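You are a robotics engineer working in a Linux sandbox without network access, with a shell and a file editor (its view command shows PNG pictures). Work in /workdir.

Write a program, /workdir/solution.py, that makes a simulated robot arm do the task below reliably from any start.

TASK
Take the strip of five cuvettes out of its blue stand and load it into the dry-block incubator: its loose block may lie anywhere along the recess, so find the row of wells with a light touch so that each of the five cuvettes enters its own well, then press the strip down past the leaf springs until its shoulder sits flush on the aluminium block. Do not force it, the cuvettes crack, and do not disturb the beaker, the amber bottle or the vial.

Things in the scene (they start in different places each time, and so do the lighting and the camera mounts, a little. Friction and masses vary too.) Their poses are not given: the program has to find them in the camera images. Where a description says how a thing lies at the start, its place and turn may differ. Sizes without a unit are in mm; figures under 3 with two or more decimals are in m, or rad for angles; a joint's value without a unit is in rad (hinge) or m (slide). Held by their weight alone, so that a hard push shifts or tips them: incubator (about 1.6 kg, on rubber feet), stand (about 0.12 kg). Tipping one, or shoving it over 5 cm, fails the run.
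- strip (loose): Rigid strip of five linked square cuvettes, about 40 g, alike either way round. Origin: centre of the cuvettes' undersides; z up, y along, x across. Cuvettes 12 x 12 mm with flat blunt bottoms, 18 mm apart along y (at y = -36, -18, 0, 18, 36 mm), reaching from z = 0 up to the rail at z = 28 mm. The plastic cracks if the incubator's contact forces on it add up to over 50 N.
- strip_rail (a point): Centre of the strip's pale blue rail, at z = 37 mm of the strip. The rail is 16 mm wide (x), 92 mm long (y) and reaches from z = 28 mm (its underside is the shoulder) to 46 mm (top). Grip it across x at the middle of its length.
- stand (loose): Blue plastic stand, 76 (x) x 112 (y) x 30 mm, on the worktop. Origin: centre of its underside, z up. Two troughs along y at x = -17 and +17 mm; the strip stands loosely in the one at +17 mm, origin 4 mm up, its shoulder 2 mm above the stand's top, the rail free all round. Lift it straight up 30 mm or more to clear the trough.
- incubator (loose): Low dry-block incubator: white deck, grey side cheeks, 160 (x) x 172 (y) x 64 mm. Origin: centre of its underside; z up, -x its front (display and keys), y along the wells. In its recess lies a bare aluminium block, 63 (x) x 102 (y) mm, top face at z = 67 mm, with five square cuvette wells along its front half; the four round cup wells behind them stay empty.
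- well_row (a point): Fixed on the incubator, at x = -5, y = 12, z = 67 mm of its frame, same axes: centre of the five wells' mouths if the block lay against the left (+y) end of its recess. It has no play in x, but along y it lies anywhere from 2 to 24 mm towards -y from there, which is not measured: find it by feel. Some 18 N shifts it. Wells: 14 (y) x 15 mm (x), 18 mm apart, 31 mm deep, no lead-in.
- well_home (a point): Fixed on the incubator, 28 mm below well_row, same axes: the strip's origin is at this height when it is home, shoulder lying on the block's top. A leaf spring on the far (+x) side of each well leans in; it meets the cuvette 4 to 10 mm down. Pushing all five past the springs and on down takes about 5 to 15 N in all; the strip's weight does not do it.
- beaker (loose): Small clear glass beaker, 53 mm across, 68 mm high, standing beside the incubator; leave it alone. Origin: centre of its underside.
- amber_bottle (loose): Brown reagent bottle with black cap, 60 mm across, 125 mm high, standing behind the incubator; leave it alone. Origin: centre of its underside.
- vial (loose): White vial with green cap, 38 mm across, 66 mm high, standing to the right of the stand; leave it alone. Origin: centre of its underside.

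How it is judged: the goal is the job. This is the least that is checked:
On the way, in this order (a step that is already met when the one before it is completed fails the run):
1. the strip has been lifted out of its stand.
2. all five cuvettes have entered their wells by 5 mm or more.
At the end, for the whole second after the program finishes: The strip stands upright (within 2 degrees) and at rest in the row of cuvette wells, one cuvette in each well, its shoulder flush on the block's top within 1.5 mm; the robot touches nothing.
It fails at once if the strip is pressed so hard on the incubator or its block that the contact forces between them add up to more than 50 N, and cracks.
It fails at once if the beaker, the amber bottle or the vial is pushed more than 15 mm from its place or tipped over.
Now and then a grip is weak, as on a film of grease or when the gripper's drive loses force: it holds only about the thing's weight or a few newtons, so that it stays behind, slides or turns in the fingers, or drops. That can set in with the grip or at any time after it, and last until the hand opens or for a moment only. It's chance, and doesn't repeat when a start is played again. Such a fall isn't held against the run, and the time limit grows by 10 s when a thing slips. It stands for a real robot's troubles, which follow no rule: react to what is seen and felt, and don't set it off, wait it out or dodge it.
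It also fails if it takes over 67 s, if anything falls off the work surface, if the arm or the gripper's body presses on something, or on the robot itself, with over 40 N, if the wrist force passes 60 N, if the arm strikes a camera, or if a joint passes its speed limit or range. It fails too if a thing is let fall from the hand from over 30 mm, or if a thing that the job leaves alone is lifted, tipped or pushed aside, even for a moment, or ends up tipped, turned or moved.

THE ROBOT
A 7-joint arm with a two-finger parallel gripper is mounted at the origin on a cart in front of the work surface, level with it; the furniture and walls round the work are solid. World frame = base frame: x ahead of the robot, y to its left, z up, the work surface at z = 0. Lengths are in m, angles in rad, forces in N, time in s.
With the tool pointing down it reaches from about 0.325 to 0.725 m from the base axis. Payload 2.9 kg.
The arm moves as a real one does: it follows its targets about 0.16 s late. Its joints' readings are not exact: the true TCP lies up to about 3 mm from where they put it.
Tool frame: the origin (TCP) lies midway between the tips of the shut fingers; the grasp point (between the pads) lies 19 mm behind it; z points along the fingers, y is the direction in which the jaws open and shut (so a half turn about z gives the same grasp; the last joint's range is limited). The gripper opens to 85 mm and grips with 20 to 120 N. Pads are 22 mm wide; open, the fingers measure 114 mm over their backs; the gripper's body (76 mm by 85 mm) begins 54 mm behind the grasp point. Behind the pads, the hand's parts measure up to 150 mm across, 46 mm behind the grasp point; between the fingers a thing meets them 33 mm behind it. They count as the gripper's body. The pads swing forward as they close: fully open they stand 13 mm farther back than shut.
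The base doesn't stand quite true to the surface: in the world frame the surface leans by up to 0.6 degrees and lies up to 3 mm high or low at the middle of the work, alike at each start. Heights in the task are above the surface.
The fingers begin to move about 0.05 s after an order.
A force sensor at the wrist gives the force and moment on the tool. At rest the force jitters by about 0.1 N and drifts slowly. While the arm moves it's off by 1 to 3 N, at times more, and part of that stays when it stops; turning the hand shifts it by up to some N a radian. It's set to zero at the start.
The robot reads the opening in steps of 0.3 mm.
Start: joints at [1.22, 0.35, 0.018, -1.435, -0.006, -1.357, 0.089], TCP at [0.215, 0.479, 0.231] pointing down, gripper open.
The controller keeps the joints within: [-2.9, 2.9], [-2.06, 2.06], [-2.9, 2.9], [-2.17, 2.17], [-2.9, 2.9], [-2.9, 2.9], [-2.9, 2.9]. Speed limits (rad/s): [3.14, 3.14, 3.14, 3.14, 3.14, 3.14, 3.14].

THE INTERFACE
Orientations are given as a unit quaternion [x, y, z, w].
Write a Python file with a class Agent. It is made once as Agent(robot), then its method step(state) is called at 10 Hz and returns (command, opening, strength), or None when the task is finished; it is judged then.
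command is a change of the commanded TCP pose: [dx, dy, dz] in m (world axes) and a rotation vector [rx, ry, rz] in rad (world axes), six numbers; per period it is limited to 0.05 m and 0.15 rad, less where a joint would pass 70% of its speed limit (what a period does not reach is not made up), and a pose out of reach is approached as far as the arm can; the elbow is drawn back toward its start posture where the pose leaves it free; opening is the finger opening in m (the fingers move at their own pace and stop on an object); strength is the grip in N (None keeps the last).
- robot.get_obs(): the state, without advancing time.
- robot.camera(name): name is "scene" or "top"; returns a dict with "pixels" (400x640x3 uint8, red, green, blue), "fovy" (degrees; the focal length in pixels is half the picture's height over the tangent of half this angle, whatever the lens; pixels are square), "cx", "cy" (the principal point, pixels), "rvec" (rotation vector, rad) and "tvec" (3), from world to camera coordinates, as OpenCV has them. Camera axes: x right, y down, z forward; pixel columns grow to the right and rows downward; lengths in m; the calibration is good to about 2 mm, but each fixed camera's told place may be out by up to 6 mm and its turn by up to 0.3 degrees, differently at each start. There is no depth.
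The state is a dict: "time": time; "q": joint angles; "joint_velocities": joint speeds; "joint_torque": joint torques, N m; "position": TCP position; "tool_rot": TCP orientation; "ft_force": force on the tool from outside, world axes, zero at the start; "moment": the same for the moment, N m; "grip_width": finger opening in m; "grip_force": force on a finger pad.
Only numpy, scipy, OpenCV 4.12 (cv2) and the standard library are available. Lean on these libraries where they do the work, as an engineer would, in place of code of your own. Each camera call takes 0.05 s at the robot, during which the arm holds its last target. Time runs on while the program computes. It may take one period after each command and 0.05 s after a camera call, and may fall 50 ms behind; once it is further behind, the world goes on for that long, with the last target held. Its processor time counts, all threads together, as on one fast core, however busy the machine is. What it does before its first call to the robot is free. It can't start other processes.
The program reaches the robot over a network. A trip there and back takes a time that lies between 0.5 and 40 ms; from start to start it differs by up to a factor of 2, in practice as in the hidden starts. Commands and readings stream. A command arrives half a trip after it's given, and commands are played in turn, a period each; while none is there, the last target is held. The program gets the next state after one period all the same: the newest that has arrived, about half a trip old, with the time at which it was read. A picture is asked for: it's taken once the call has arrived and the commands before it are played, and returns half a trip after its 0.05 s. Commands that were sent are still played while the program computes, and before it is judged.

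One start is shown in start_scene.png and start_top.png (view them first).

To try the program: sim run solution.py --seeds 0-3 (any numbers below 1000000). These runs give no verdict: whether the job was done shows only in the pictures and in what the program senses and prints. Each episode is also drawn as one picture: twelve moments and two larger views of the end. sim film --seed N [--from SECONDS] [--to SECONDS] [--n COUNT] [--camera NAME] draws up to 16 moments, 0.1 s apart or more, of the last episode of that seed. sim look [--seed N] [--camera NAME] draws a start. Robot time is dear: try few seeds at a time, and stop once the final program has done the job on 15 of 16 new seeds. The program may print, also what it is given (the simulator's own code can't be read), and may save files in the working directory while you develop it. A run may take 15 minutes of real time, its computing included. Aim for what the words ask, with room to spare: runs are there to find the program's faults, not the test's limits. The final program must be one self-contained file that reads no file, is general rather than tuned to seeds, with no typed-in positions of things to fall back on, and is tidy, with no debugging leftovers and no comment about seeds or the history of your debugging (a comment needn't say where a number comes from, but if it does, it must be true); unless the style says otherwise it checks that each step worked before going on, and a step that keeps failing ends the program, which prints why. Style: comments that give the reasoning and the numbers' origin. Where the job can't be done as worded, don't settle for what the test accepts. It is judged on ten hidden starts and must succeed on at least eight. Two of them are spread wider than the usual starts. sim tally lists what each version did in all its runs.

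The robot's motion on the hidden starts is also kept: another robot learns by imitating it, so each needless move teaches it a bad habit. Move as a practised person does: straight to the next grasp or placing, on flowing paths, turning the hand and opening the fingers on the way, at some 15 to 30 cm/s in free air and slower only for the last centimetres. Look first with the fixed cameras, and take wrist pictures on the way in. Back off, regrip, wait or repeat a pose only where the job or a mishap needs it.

View /workdir/start_scene.png

View /workdir/start_top.png

```bash
cd /workdir; ls -la; sim --help; sim run --help; sim look --help; sim film --help; nproc; python3 -c "import matplotlib; print(1)"
```

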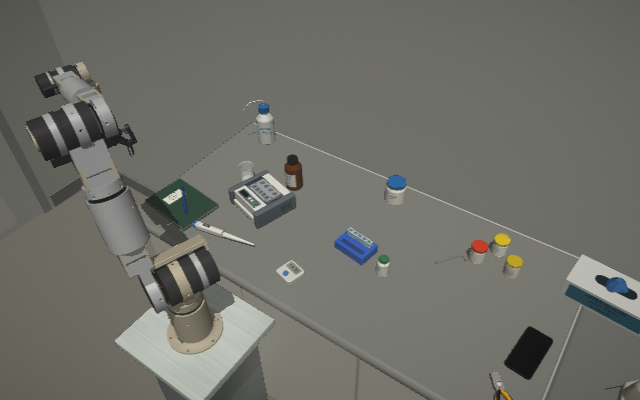

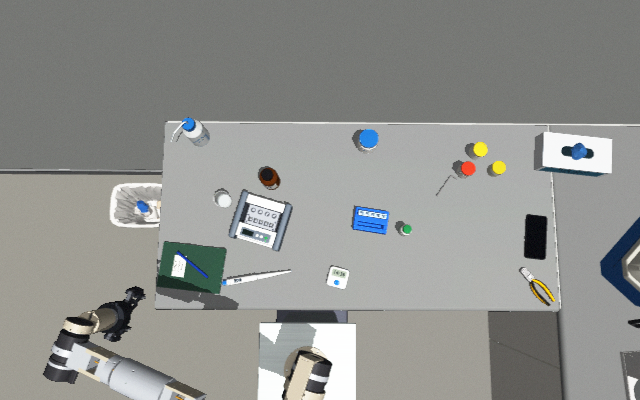

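```text
total 672
drwxr-xr-x  3 agent agent   4096 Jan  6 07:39 .
drwxr-xr-x 23 root  root    4096 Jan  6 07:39 ..
drwxr-xr-x  2 agent agent   4096 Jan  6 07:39 pics
-rw-r--r--  1 agent agent 295887 Jan  1  1970 start_scene.png
-rw-r--r--  1 agent agent 376551 Jan  1  1970 start_top.png
usage: sim [-h] {run,look,film,tally} ...

positional arguments:
  {run,look,film,tally}

options:
  -h, --help            show this help message and exit
usage: sim run [-h] [--seeds SEEDS] [--film] program

positional arguments:
  program

options:
  -h, --help     show this help message and exit
  --seeds SEEDS
  --film
usage: sim look [-h] [--seed SEED] [--camera CAMERA]

options:
  -h, --help       show this help message and exit
  --seed SEED
  --camera CAMERA
usage: sim film [-h] [--seed SEED] [--from START] [--to STOP] [--n N]
                [--camera CAMERA]

options:
  -h, --help       show this help message and exit
  --seed SEED
  --from START
  --to STOP
  --n N
  --camera CAMERA
4
Traceback (most recent call last):
  File "<string>", line 1, in <module>
    import matplotlib; print(1)
    ^^^^^^^^^^^^^^^^^
ModuleNotFoundError: No module named 'matplotlib'
```

```bash
cd /workdir; mkdir -p dev data; cat > dev/grab.py <<'E'
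import numpy as np, pickle, os, time
class Agent:
    def __init__(s, robot):
        s.r=robot
    def step(s, st):
        d={n:s.r.camera(n) for n in ("scene","top")}
        d['top2']=s.r.camera('top')
        d['st']=st
        k=len(os.listdir('/workdir/data'))
        print(os.getcwd(), st, {n:{a:b for a,b in d[n].items() if a!='pixels'} for n in ('scene','top')})
        pickle.dump(d,open('data/g%d.pkl'%time.time_ns(),'wb'))
        return None
E
time sim run dev/grab.py --seeds 0-1; ls data pics; sim tally
```

```text
seed 0: ran (1.51 s)
  peaks (forces smoothed over 0.04 s; joint_speed as a share of its limit): {'wrist_N': 0.01, 'joint_speed': 0.0}
  printed:
    /workdir {'time': 0.0, 'q': array([ 1.21677814,  0.35465853,  0.02225405, -1.43475741, -0.00616095,
           -1.35791562,  0.09056733]), 'joint_velocities': array([-5.45090437e-04, -4.26329338e-04, -7.03634447e-04,  5.45853224e-04,
           -2.29451253e-04,  1.43440464e-03,  8.39777295e-05]), 'joint_torque': array([-3.57305101e-01, -2.32027127e+01, -1.46701919e+00,  1.72563083e+01,
           -2.08498262e+00, -4.57393843e-02,  1.49945853e-02]), 'position': array([0.21450131, 0.47921302, 0.22846439]), 'tool_rot': array([ 0.83961095,  0.5431802 , -0.00275263,  0.00106907]), 'ft_force': array([0., 0., 0.]), 'moment': array([-0.00348258, -0.00225266, -0.00523835]), 'grip_force': 0.0, 'grip_width': 0.085536} {'scene': {'fovy': 42.14551644282009, 'cx': 318.77600953590206, 'cy': 201.5201448079901, 'rvec': array([ 2.11090555, -1.07486949,  0.43640915]), 'tvec': array([-0.33915465,  0.32489677,  1.41732359])}, 'top': {'fovy': 47.373530059849145, 'cx': 321.25544469786763, 'cy': 201.4418086540839, 'rvec': array([ 2.15847676, -2.15181143,  0.15148697]), 'tvec': array([-0.012735  ,  0.5497136 ,  1.46482253])}}
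seed 1: ran (1.52 s)
  peaks (forces smoothed over 0.04 s; joint_speed as a share of its limit): {'wrist_N': 0.01, 'joint_speed': 0.0}
  printed:
    /workdir {'time': 0.0, 'q': array([ 1.21680419,  0.35468241,  0.02221771, -1.43478334, -0.00615359,
           -1.35784671,  0.09051584]), 'joint_velocities': array([-0.00041861, -0.00010512,  0.0009465 ,  0.00129408, -0.00012088,
            0.00077789,  0.00033177]), 'joint_torque': array([-3.55120304e-01, -2.31864557e+01, -1.45920388e+00,  1.72756604e+01,
           -2.07050112e+00, -3.94955704e-02,  1.47400450e-02]), 'position': array([0.21450581, 0.47922057, 0.22844294]), 'tool_rot': array([ 0.83959958,  0.54319783, -0.00274375,  0.0010651 ]), 'ft_force': array([0., 0., 0.]), 'moment': array([ 0.00516926, -0.01182702,  0.00349914]), 'grip_force': 0.0, 'grip_width': 0.085536} {'scene': {'fovy': 42.14551644282009, 'cx': 318.77600953590206, 'cy': 201.5201448079901, 'rvec': array([ 2.12064391, -1.04678814,  0.45630432]), 'tvec': array([-0.3479614 ,  0.34456658,  1.3978185 ])}, 'top': {'fovy': 47.373530059849145, 'cx': 321.25544469786763, 'cy': 201.4418086540839, 'rvec': array([ 2.14779679, -2.18842044,  0.13153282]), 'tvec': array([-0.01816713,  0.51696552,  1.47206014])}}
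2 run
data:
g1799221169458006527.pkl
g1799221169496454805.pkl

pics:
version 1, dev/grab.py: 2 runs, on seeds 0-1; peak wrist force 0 N, highest fall 0 mm, largest shift of a thing to be left alone 0 mm
The program as it stands hasn't run.

real	0m6.981s
user	0m0.037s
sys	0m0.000s
```

```bash
cd /workdir; cat > dev/grab.py <<'E'
import numpy as np, pickle, os, time
class Agent:
    def __init__(s, robot):
        s.r=robot
    def step(s, st):
        d={n:s.r.camera(n) for n in ("scene","top")}
        d['top2']=s.r.camera('top')
        d['st']=st
        nm='data/g%d.pkl'%time.time_ns()
        print(nm)
        pickle.dump(d,open(nm,'wb'))
        return None
E
mv data/g1799221169458006527.pkl data/s0.pkl; mv data/g1799221169496454805.pkl data/s1.pkl
sim run dev/grab.py --seeds 2-13 > /tmp/o; awk '/^seed/{s=$2; sub(":","",s)} /data\/g/{print "mv",$1,"data/s" s ".pkl"}' /tmp/o | sh; ls data
cat > dev/show.py <<'E'
import pickle,cv2,numpy as np
for cam in ('top','scene'):
    ims=[pickle.load(open(f'data/s{i}.pkl','rb'))[cam]['pixels'][...,::-1] for i in range(12)]
    cv2.imwrite(f'/tmp/{cam}.png',np.vstack([np.hstack(ims[i*3:i*3+3]) for i in range(4)]))
E
python3 dev/show.py
```

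View /tmp/top.png

View /tmp/scene.png

```text
s0.pkl
s1.pkl
s10.pkl
s11.pkl
s12.pkl
s13.pkl
s2.pkl
s3.pkl
s4.pkl
s5.pkl
s6.pkl
s7.pkl
s8.pkl
s9.pkl
```

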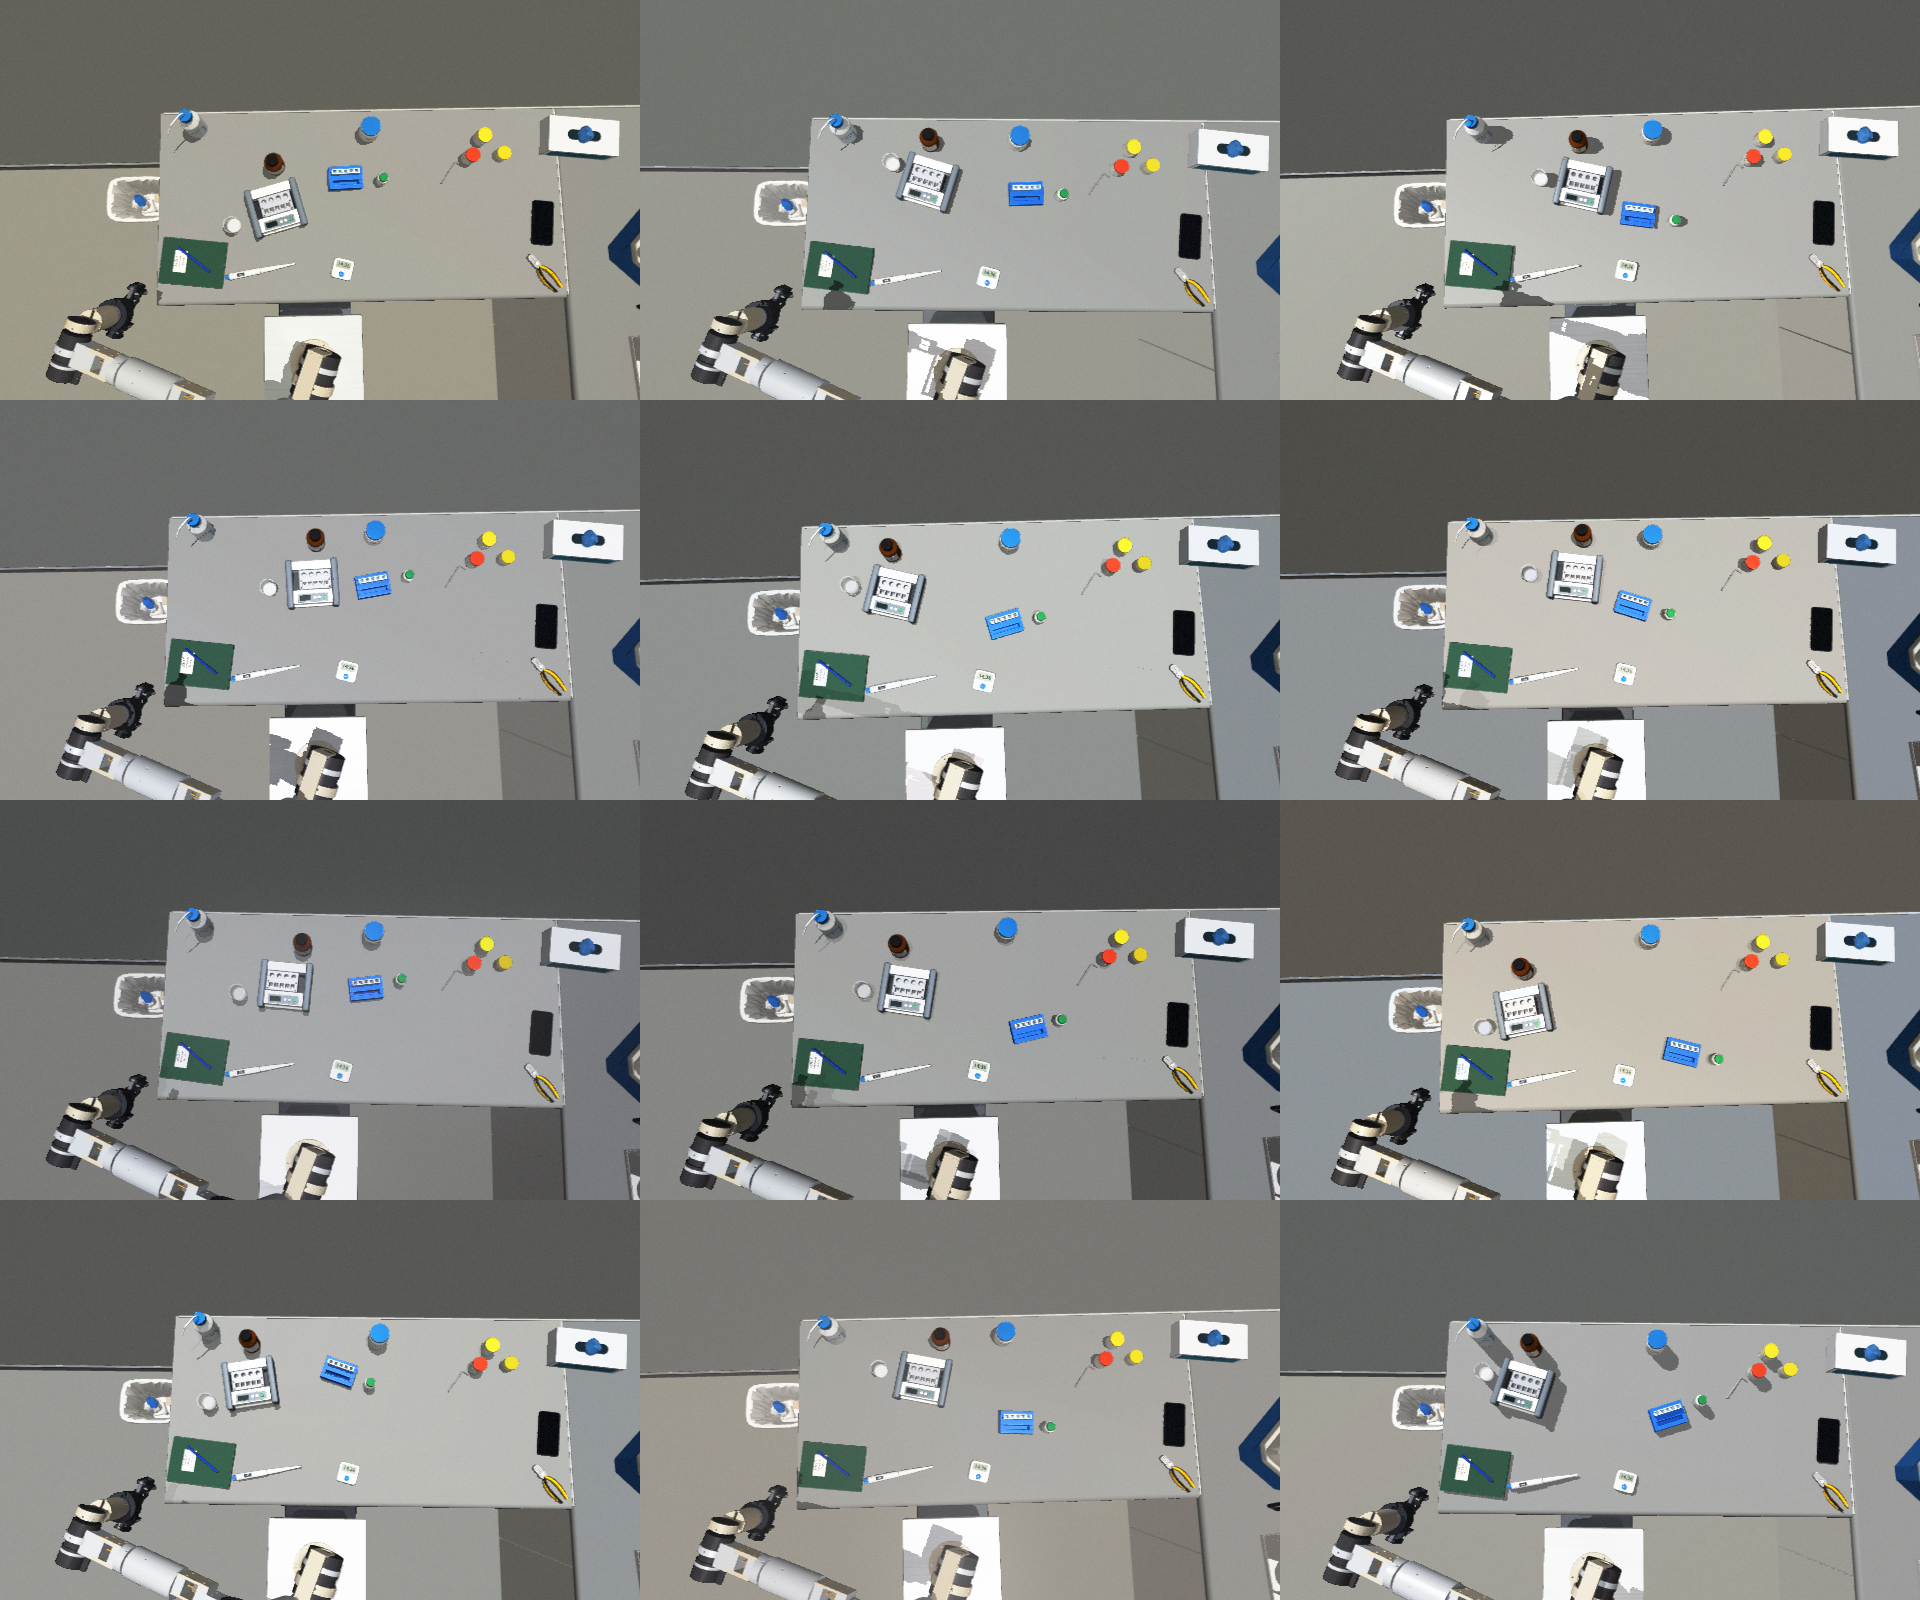

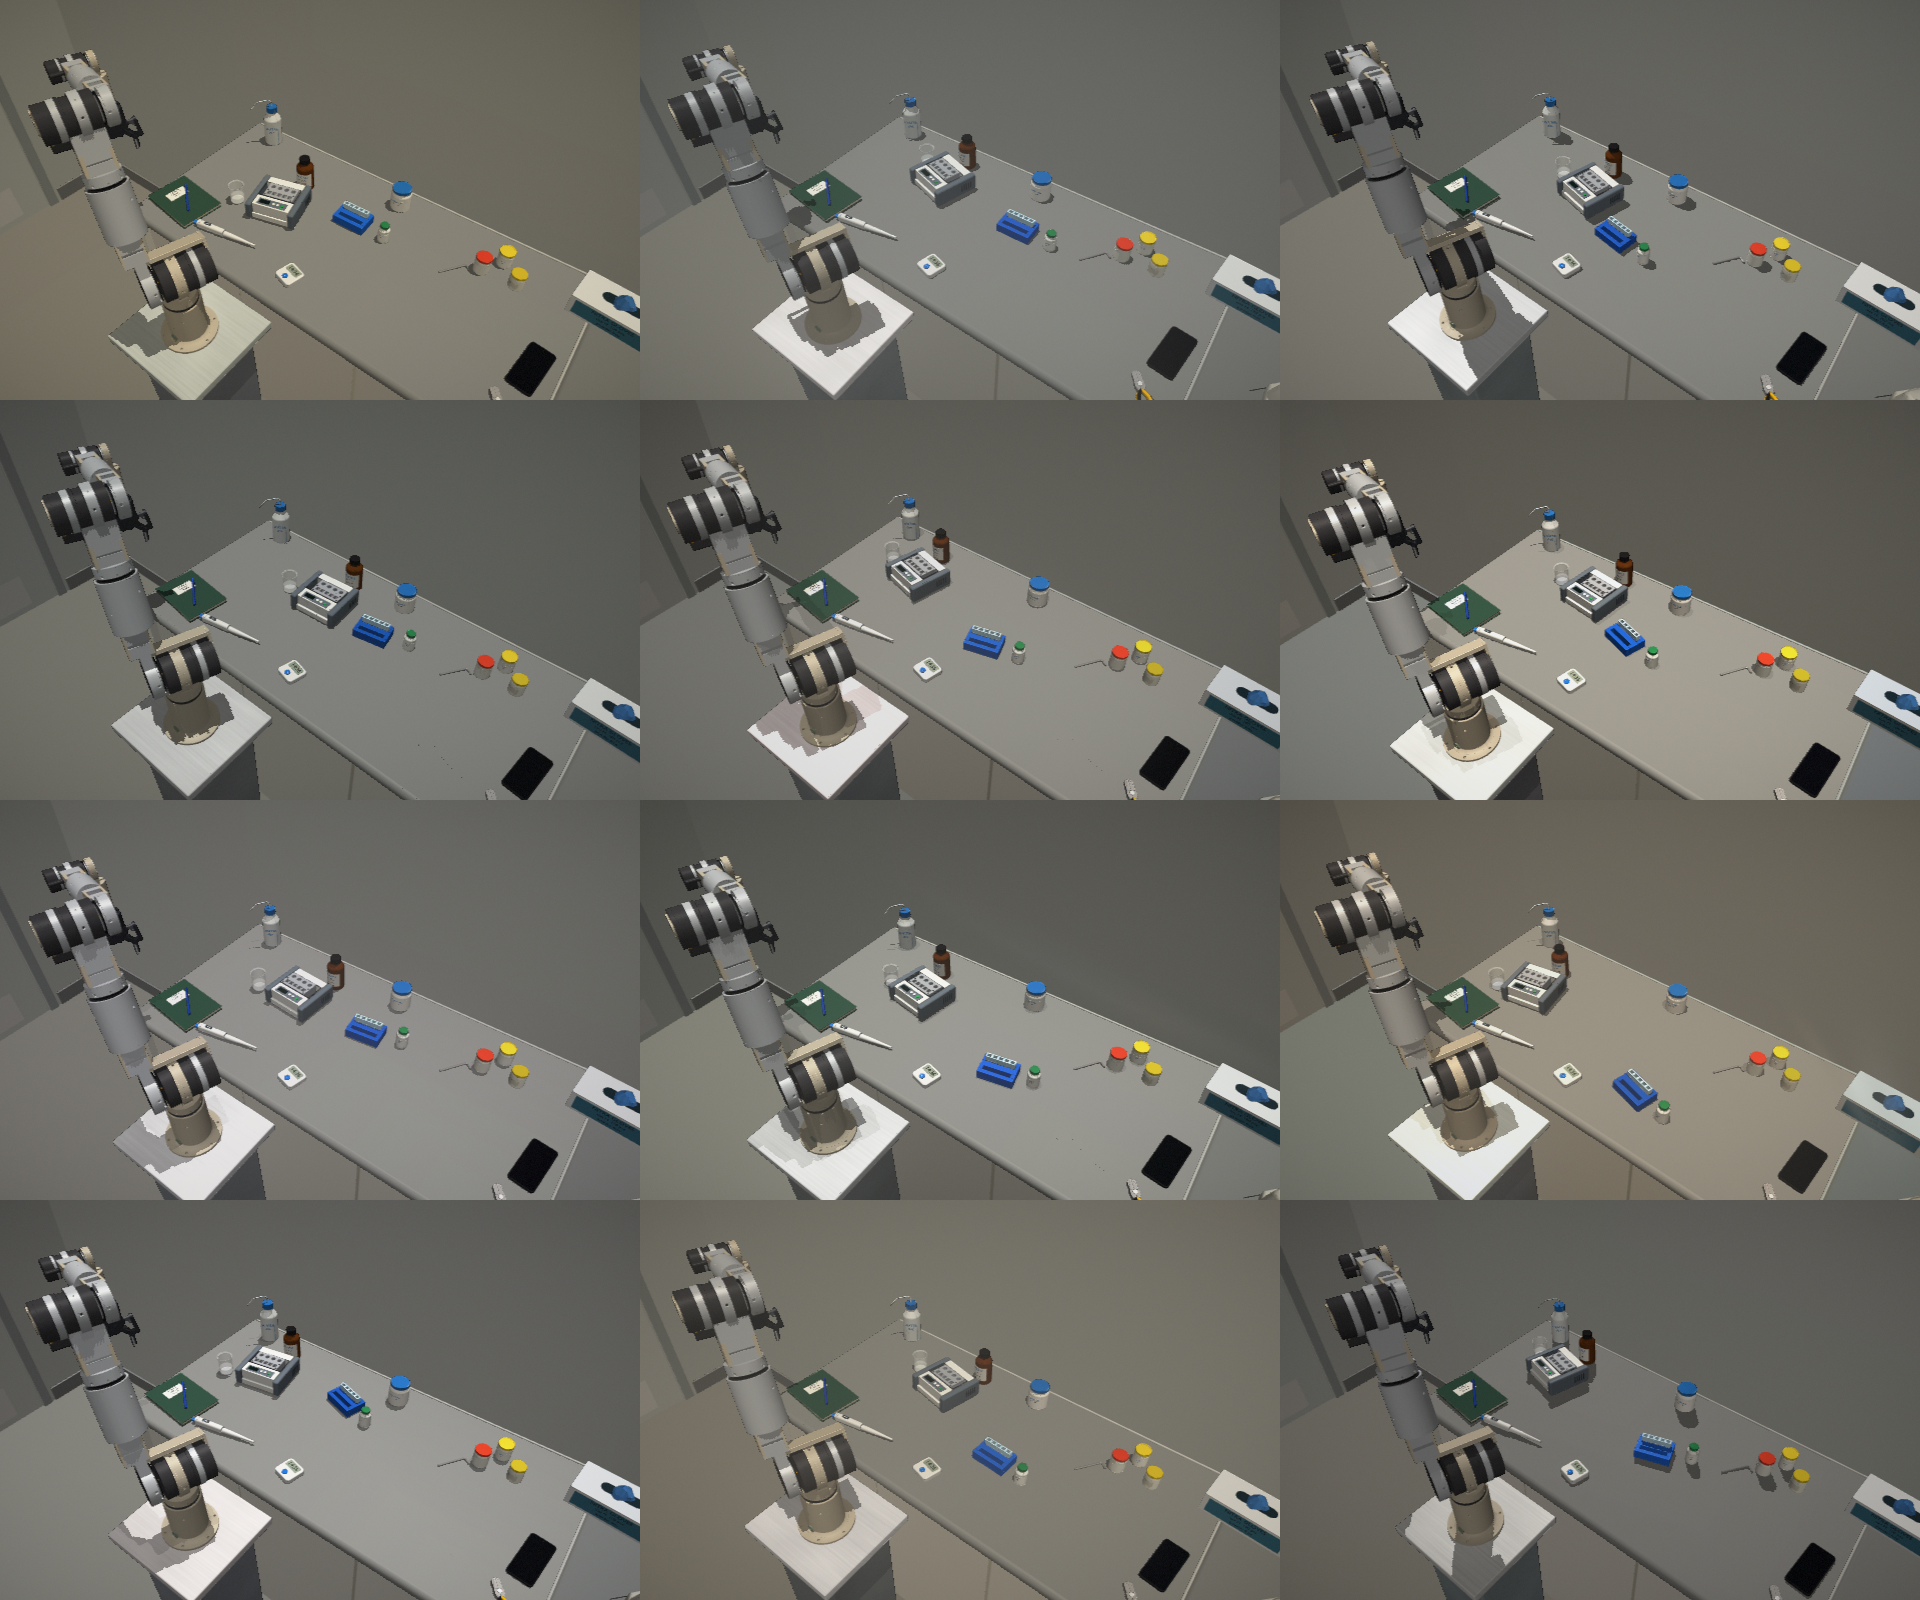

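```bash
cd /workdir; cat > dev/common.py <<'E'
import pickle,cv2,numpy as np
from scipy.spatial.transform import Rotation as Rot
def load(i): return pickle.load(open(f'/workdir/data/s{i}.pkl','rb'))
def proj(c,P):
    f=200/np.tan(np.radians(c['fovy'])/2)
    Q=np.asarray(P)@Rot.from_rotvec(c['rvec']).as_matrix().T+c['tvec']
    return np.stack([f*Q[...,0]/Q[...,2]+c['cx'],f*Q[...,1]/Q[...,2]+c['cy']],-1)
def campos(c): return -Rot.from_rotvec(c['rvec']).as_matrix().T@c['tvec']
E
cat > dev/show.py <<'E'
from common import *
rows=[]
for i,(tb,sb) in {0:((235,140),(235,150)),2:((260,140),(265,150)),11:((200,125),(230,125))}.items():
    d=load(i); print(campos(d['top']),campos(d['scene']), np.std(d['top']['pixels'].astype(float)-d['top2']['pixels']))
    r=[]
    for cam,b in (('top',tb),('scene',sb)):
        im=d[cam]['pixels'][b[1]:b[1]+110,b[0]:b[0]+160,::-1] if i!=11 else d[cam]['pixels'][b[1]+20:b[1]+130,b[0]:b[0]+160+0,::-1]
        r.append(cv2.resize(im,None,fx=6,fy=6,interpolation=cv2.INTER_NEAREST))
    rows.append(np.hstack(r))
cv2.imwrite('/tmp/a.png',np.vstack(rows))
E
python3 dev/show.py
```

View /tmp/a.png

```text
[ 0.34911178 -0.01228762  1.52069537] [-0.41516593 -0.75650198  1.20376153] 2.594749760622682
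[ 0.33540564 -0.01967168  1.54961101] [-0.43599745 -0.77515773  1.20979117] 2.57338052985834
[ 0.32663741 -0.01538421  1.51865836] [-0.44401984 -0.75105963  1.22200666] 2.589651096702276
```

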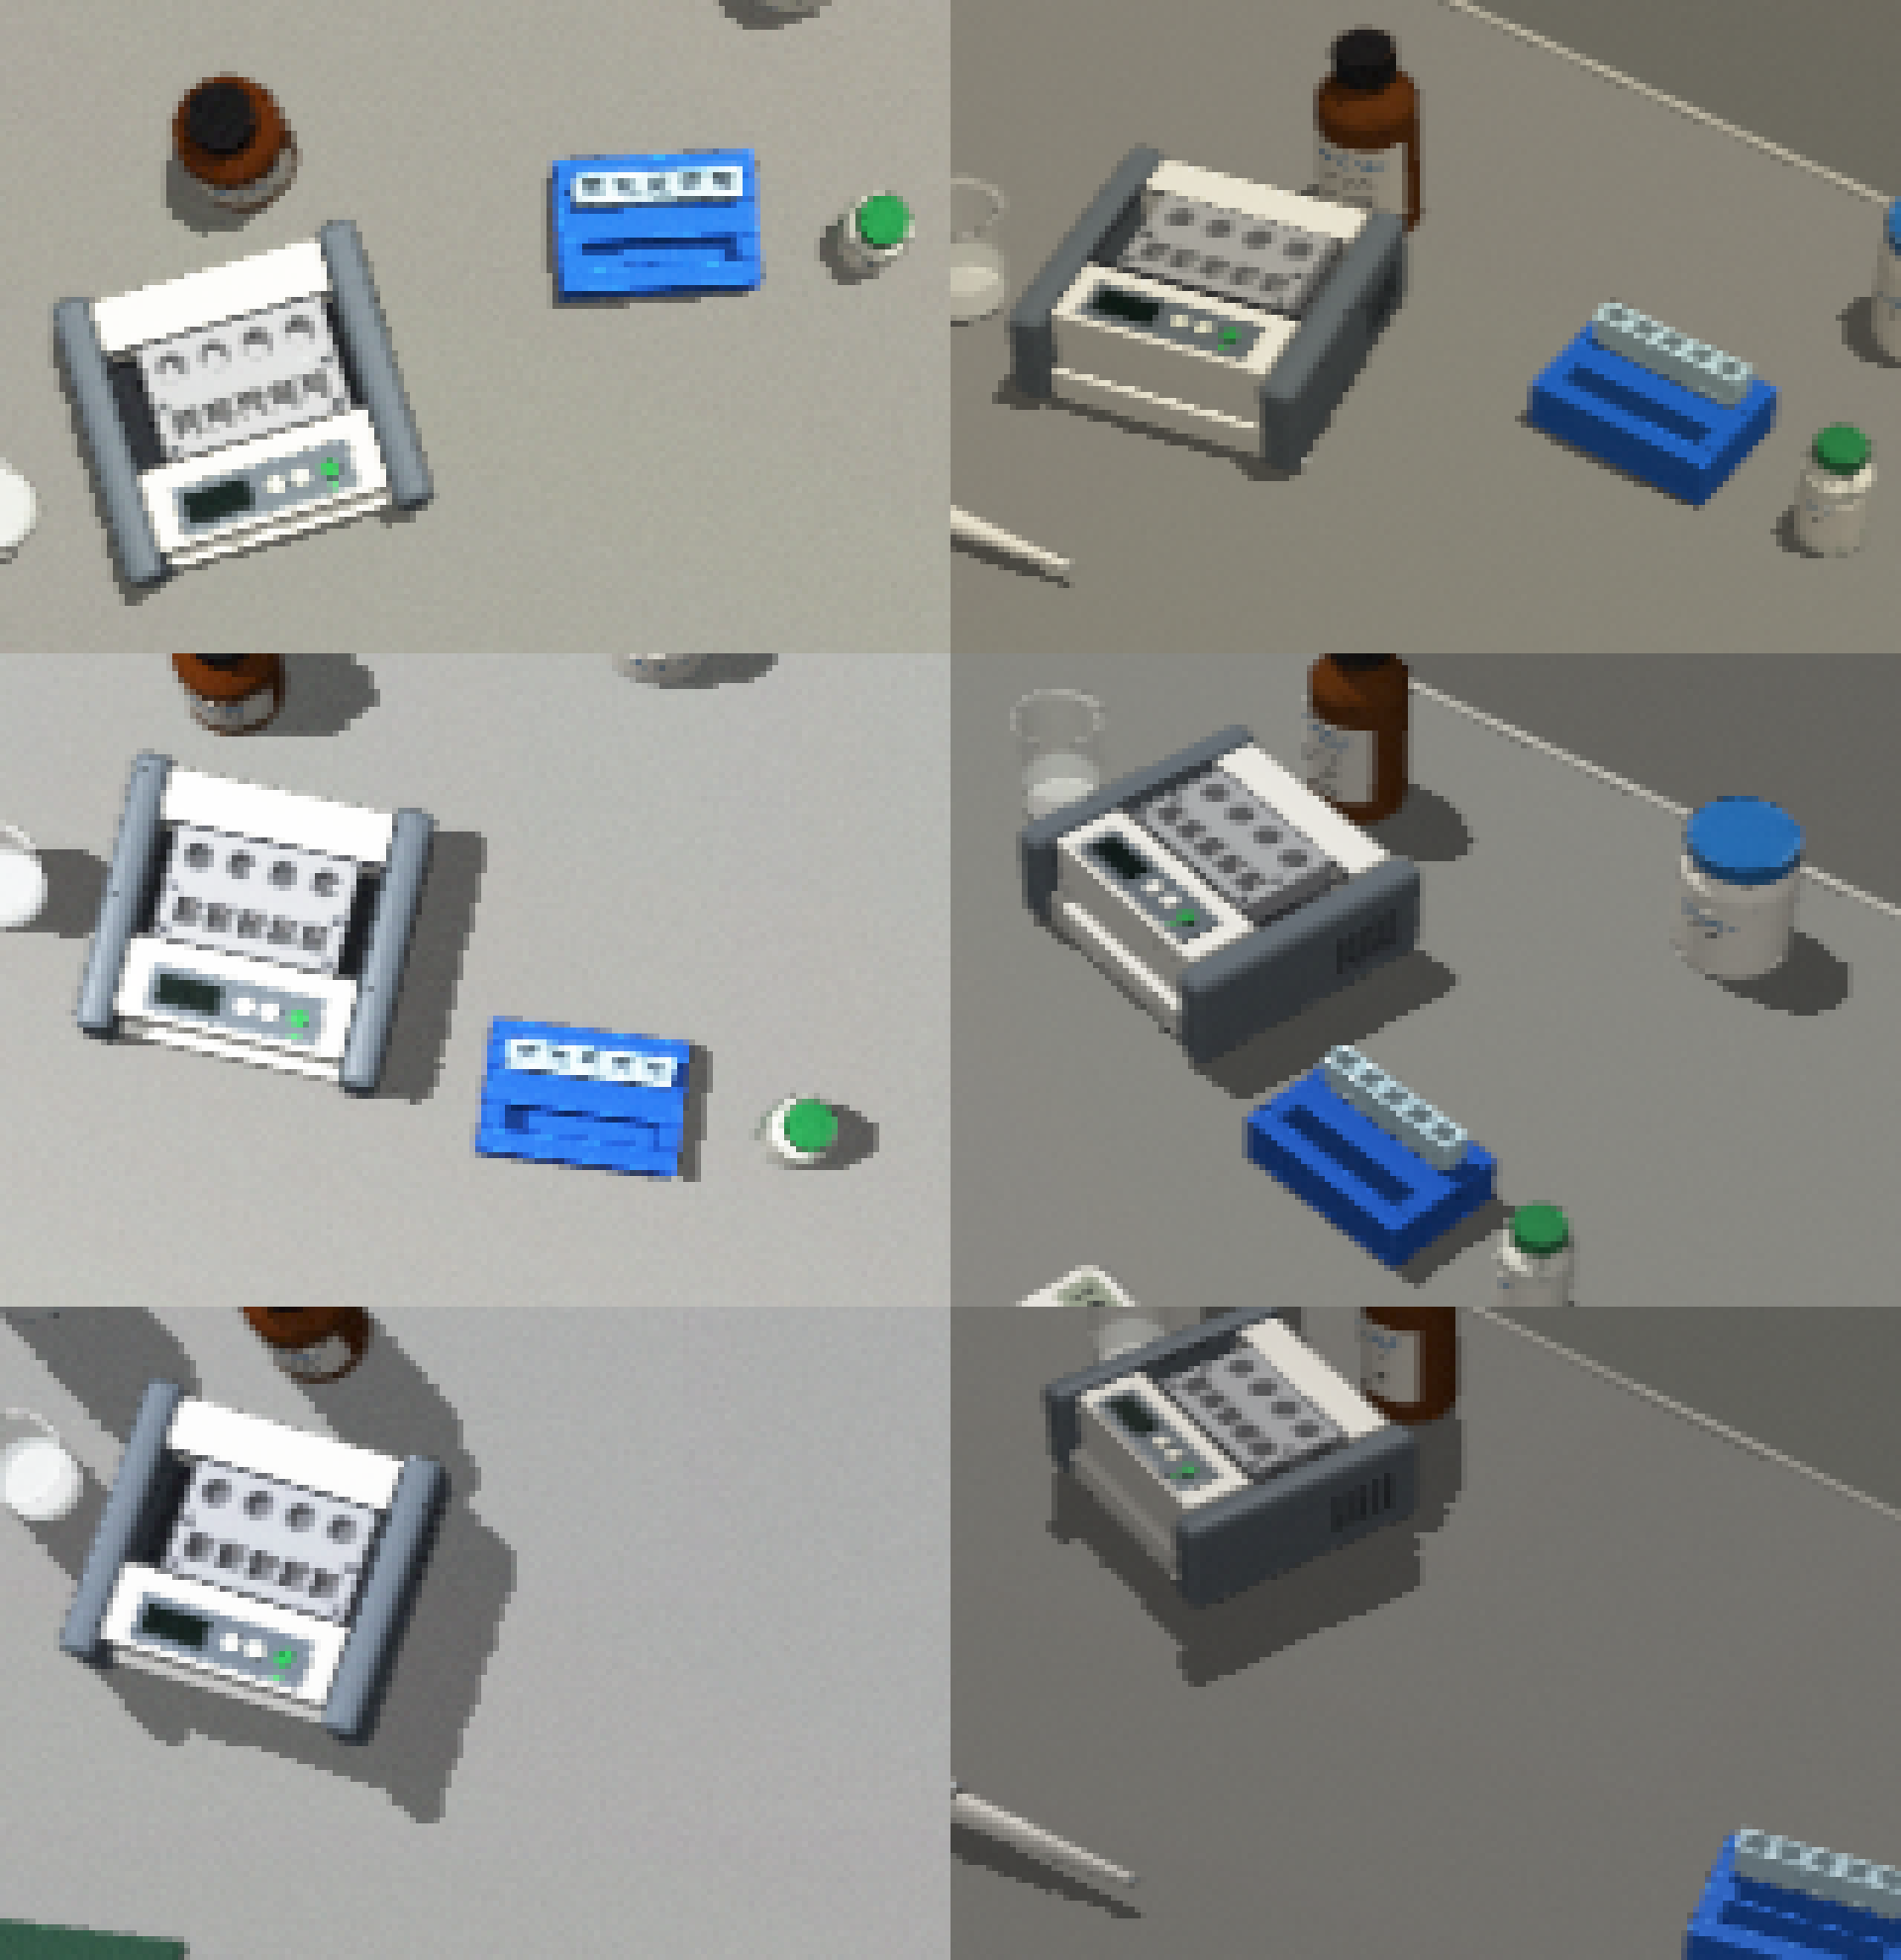

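```bash
cd /workdir; cat >> dev/common.py <<'E'
def rect(c,cx,cy,z,yaw,hx,hy,res,img=None,interp=cv2.INTER_CUBIC):
    xs=np.arange(hx,-hx-1e-9,-res); ys=np.arange(hy,-hy-1e-9,-res)
    X,Y=np.meshgrid(xs,ys,indexing='ij')
    P=np.stack([cx+np.cos(yaw)*X-np.sin(yaw)*Y,cy+np.sin(yaw)*X+np.cos(yaw)*Y,X*0+z],-1)
    uv=proj(c,P).astype(np.float32)
    return cv2.remap(c['pixels'] if img is None else img,uv[...,0],uv[...,1],interp)
E
cat > dev/bias.py <<'E'
from common import *
np.set_printoptions(precision=1,suppress=True,linewidth=200)
cv2.imwrite('/tmp/a.png',np.vstack([rect(load(1)[c],.4,0,0,0,.5,.8,.001)[...,::-1] for c in ('top','scene')]))
for cam in ('top','scene'):
  for nm,p in (('timer',(.3,-.1,.015)),('jar',(.75,-.19,.08)),('red',(.65,-.53,.06))):
    out=[]
    ref=rect(load(1)[cam],*p,0,.045,.045,.0005).astype(np.float32)
    for i in range(14):
        im=rect(load(i)[cam],*p,0,.07,.07,.0005).astype(np.float32)
        r=cv2.matchTemplate(im,ref,cv2.TM_CCOEFF_NORMED); k=np.unravel_index(r.argmax(),r.shape); out.append(-(np.array(k)-50)*.5)
    out=np.array(out); out-=out.mean(0); print(cam,nm,out.std(0)); print(out.T)
E
python3 dev/bias.py
```

View /tmp/a.png

```text
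top timer [4.1 3.4]
[[-3.8  2.7  4.7 -0.8 -6.3 -1.3  0.7  2.7 -1.8  7.2 -0.3 -8.3  0.2  4.2]
 [ 6.6  0.1  1.1 -7.4  2.1 -0.4 -4.4 -1.4 -2.9  1.6  2.1 -1.9  4.1  1.1]]
top jar [4.6 3.1]
[[-4.5  3.   5.   0.5 -8.  -2.5  2.   3.5 -0.5  6.5 -1.  -9.   0.   5. ]
 [ 7.5 -2.5 -0.5 -6.   0.5 -0.5 -2.5  1.  -2.5  1.   2.  -2.   3.5  0.5]]
top red [4.8 3.8]
[[-4.9  2.1  4.6  2.1 -9.4 -2.9  3.1  5.1 -0.9  5.6 -0.9 -8.4 -0.9  5.1]
 [ 8.6 -2.4 -1.9 -7.4  2.6  1.1 -3.9  0.6 -2.9  0.6  3.1 -1.9  4.1 -0.4]]
scene timer [4.3 3.6]
[[ 3.  -1.  -2.  -0.5 -6.  -0.5  4.5 -4.   8.   0.5  5.5 -9.   1.5  0.5]
 [-0.2  0.3  6.3 -2.7 -0.2 -1.7  3.3 -1.7 -2.7  6.3  4.3 -4.7 -5.7 -1.2]]
scene jar [5.7 3.5]
[[  2.4  -2.1  -2.1  -0.1  -6.6  -2.1   6.9  -7.1   9.4   1.9   7.4 -11.6   1.9   1.9]
 [  1.1  -3.4   6.1  -1.4   0.6  -0.4   4.6  -3.4  -2.4   5.1   3.6  -3.9  -5.4  -1.4]]
scene red [5.3 2.9]
[[ 2.3 -4.2 -3.2  1.3 -5.2 -0.2  7.3 -7.2  9.8  0.3  6.3 -9.7  1.3  1.3]
 [ 0.4 -3.6  5.9 -0.1  1.4  0.4  3.4 -1.6 -2.6  4.4  1.4 -2.6 -4.1 -2.1]]
```

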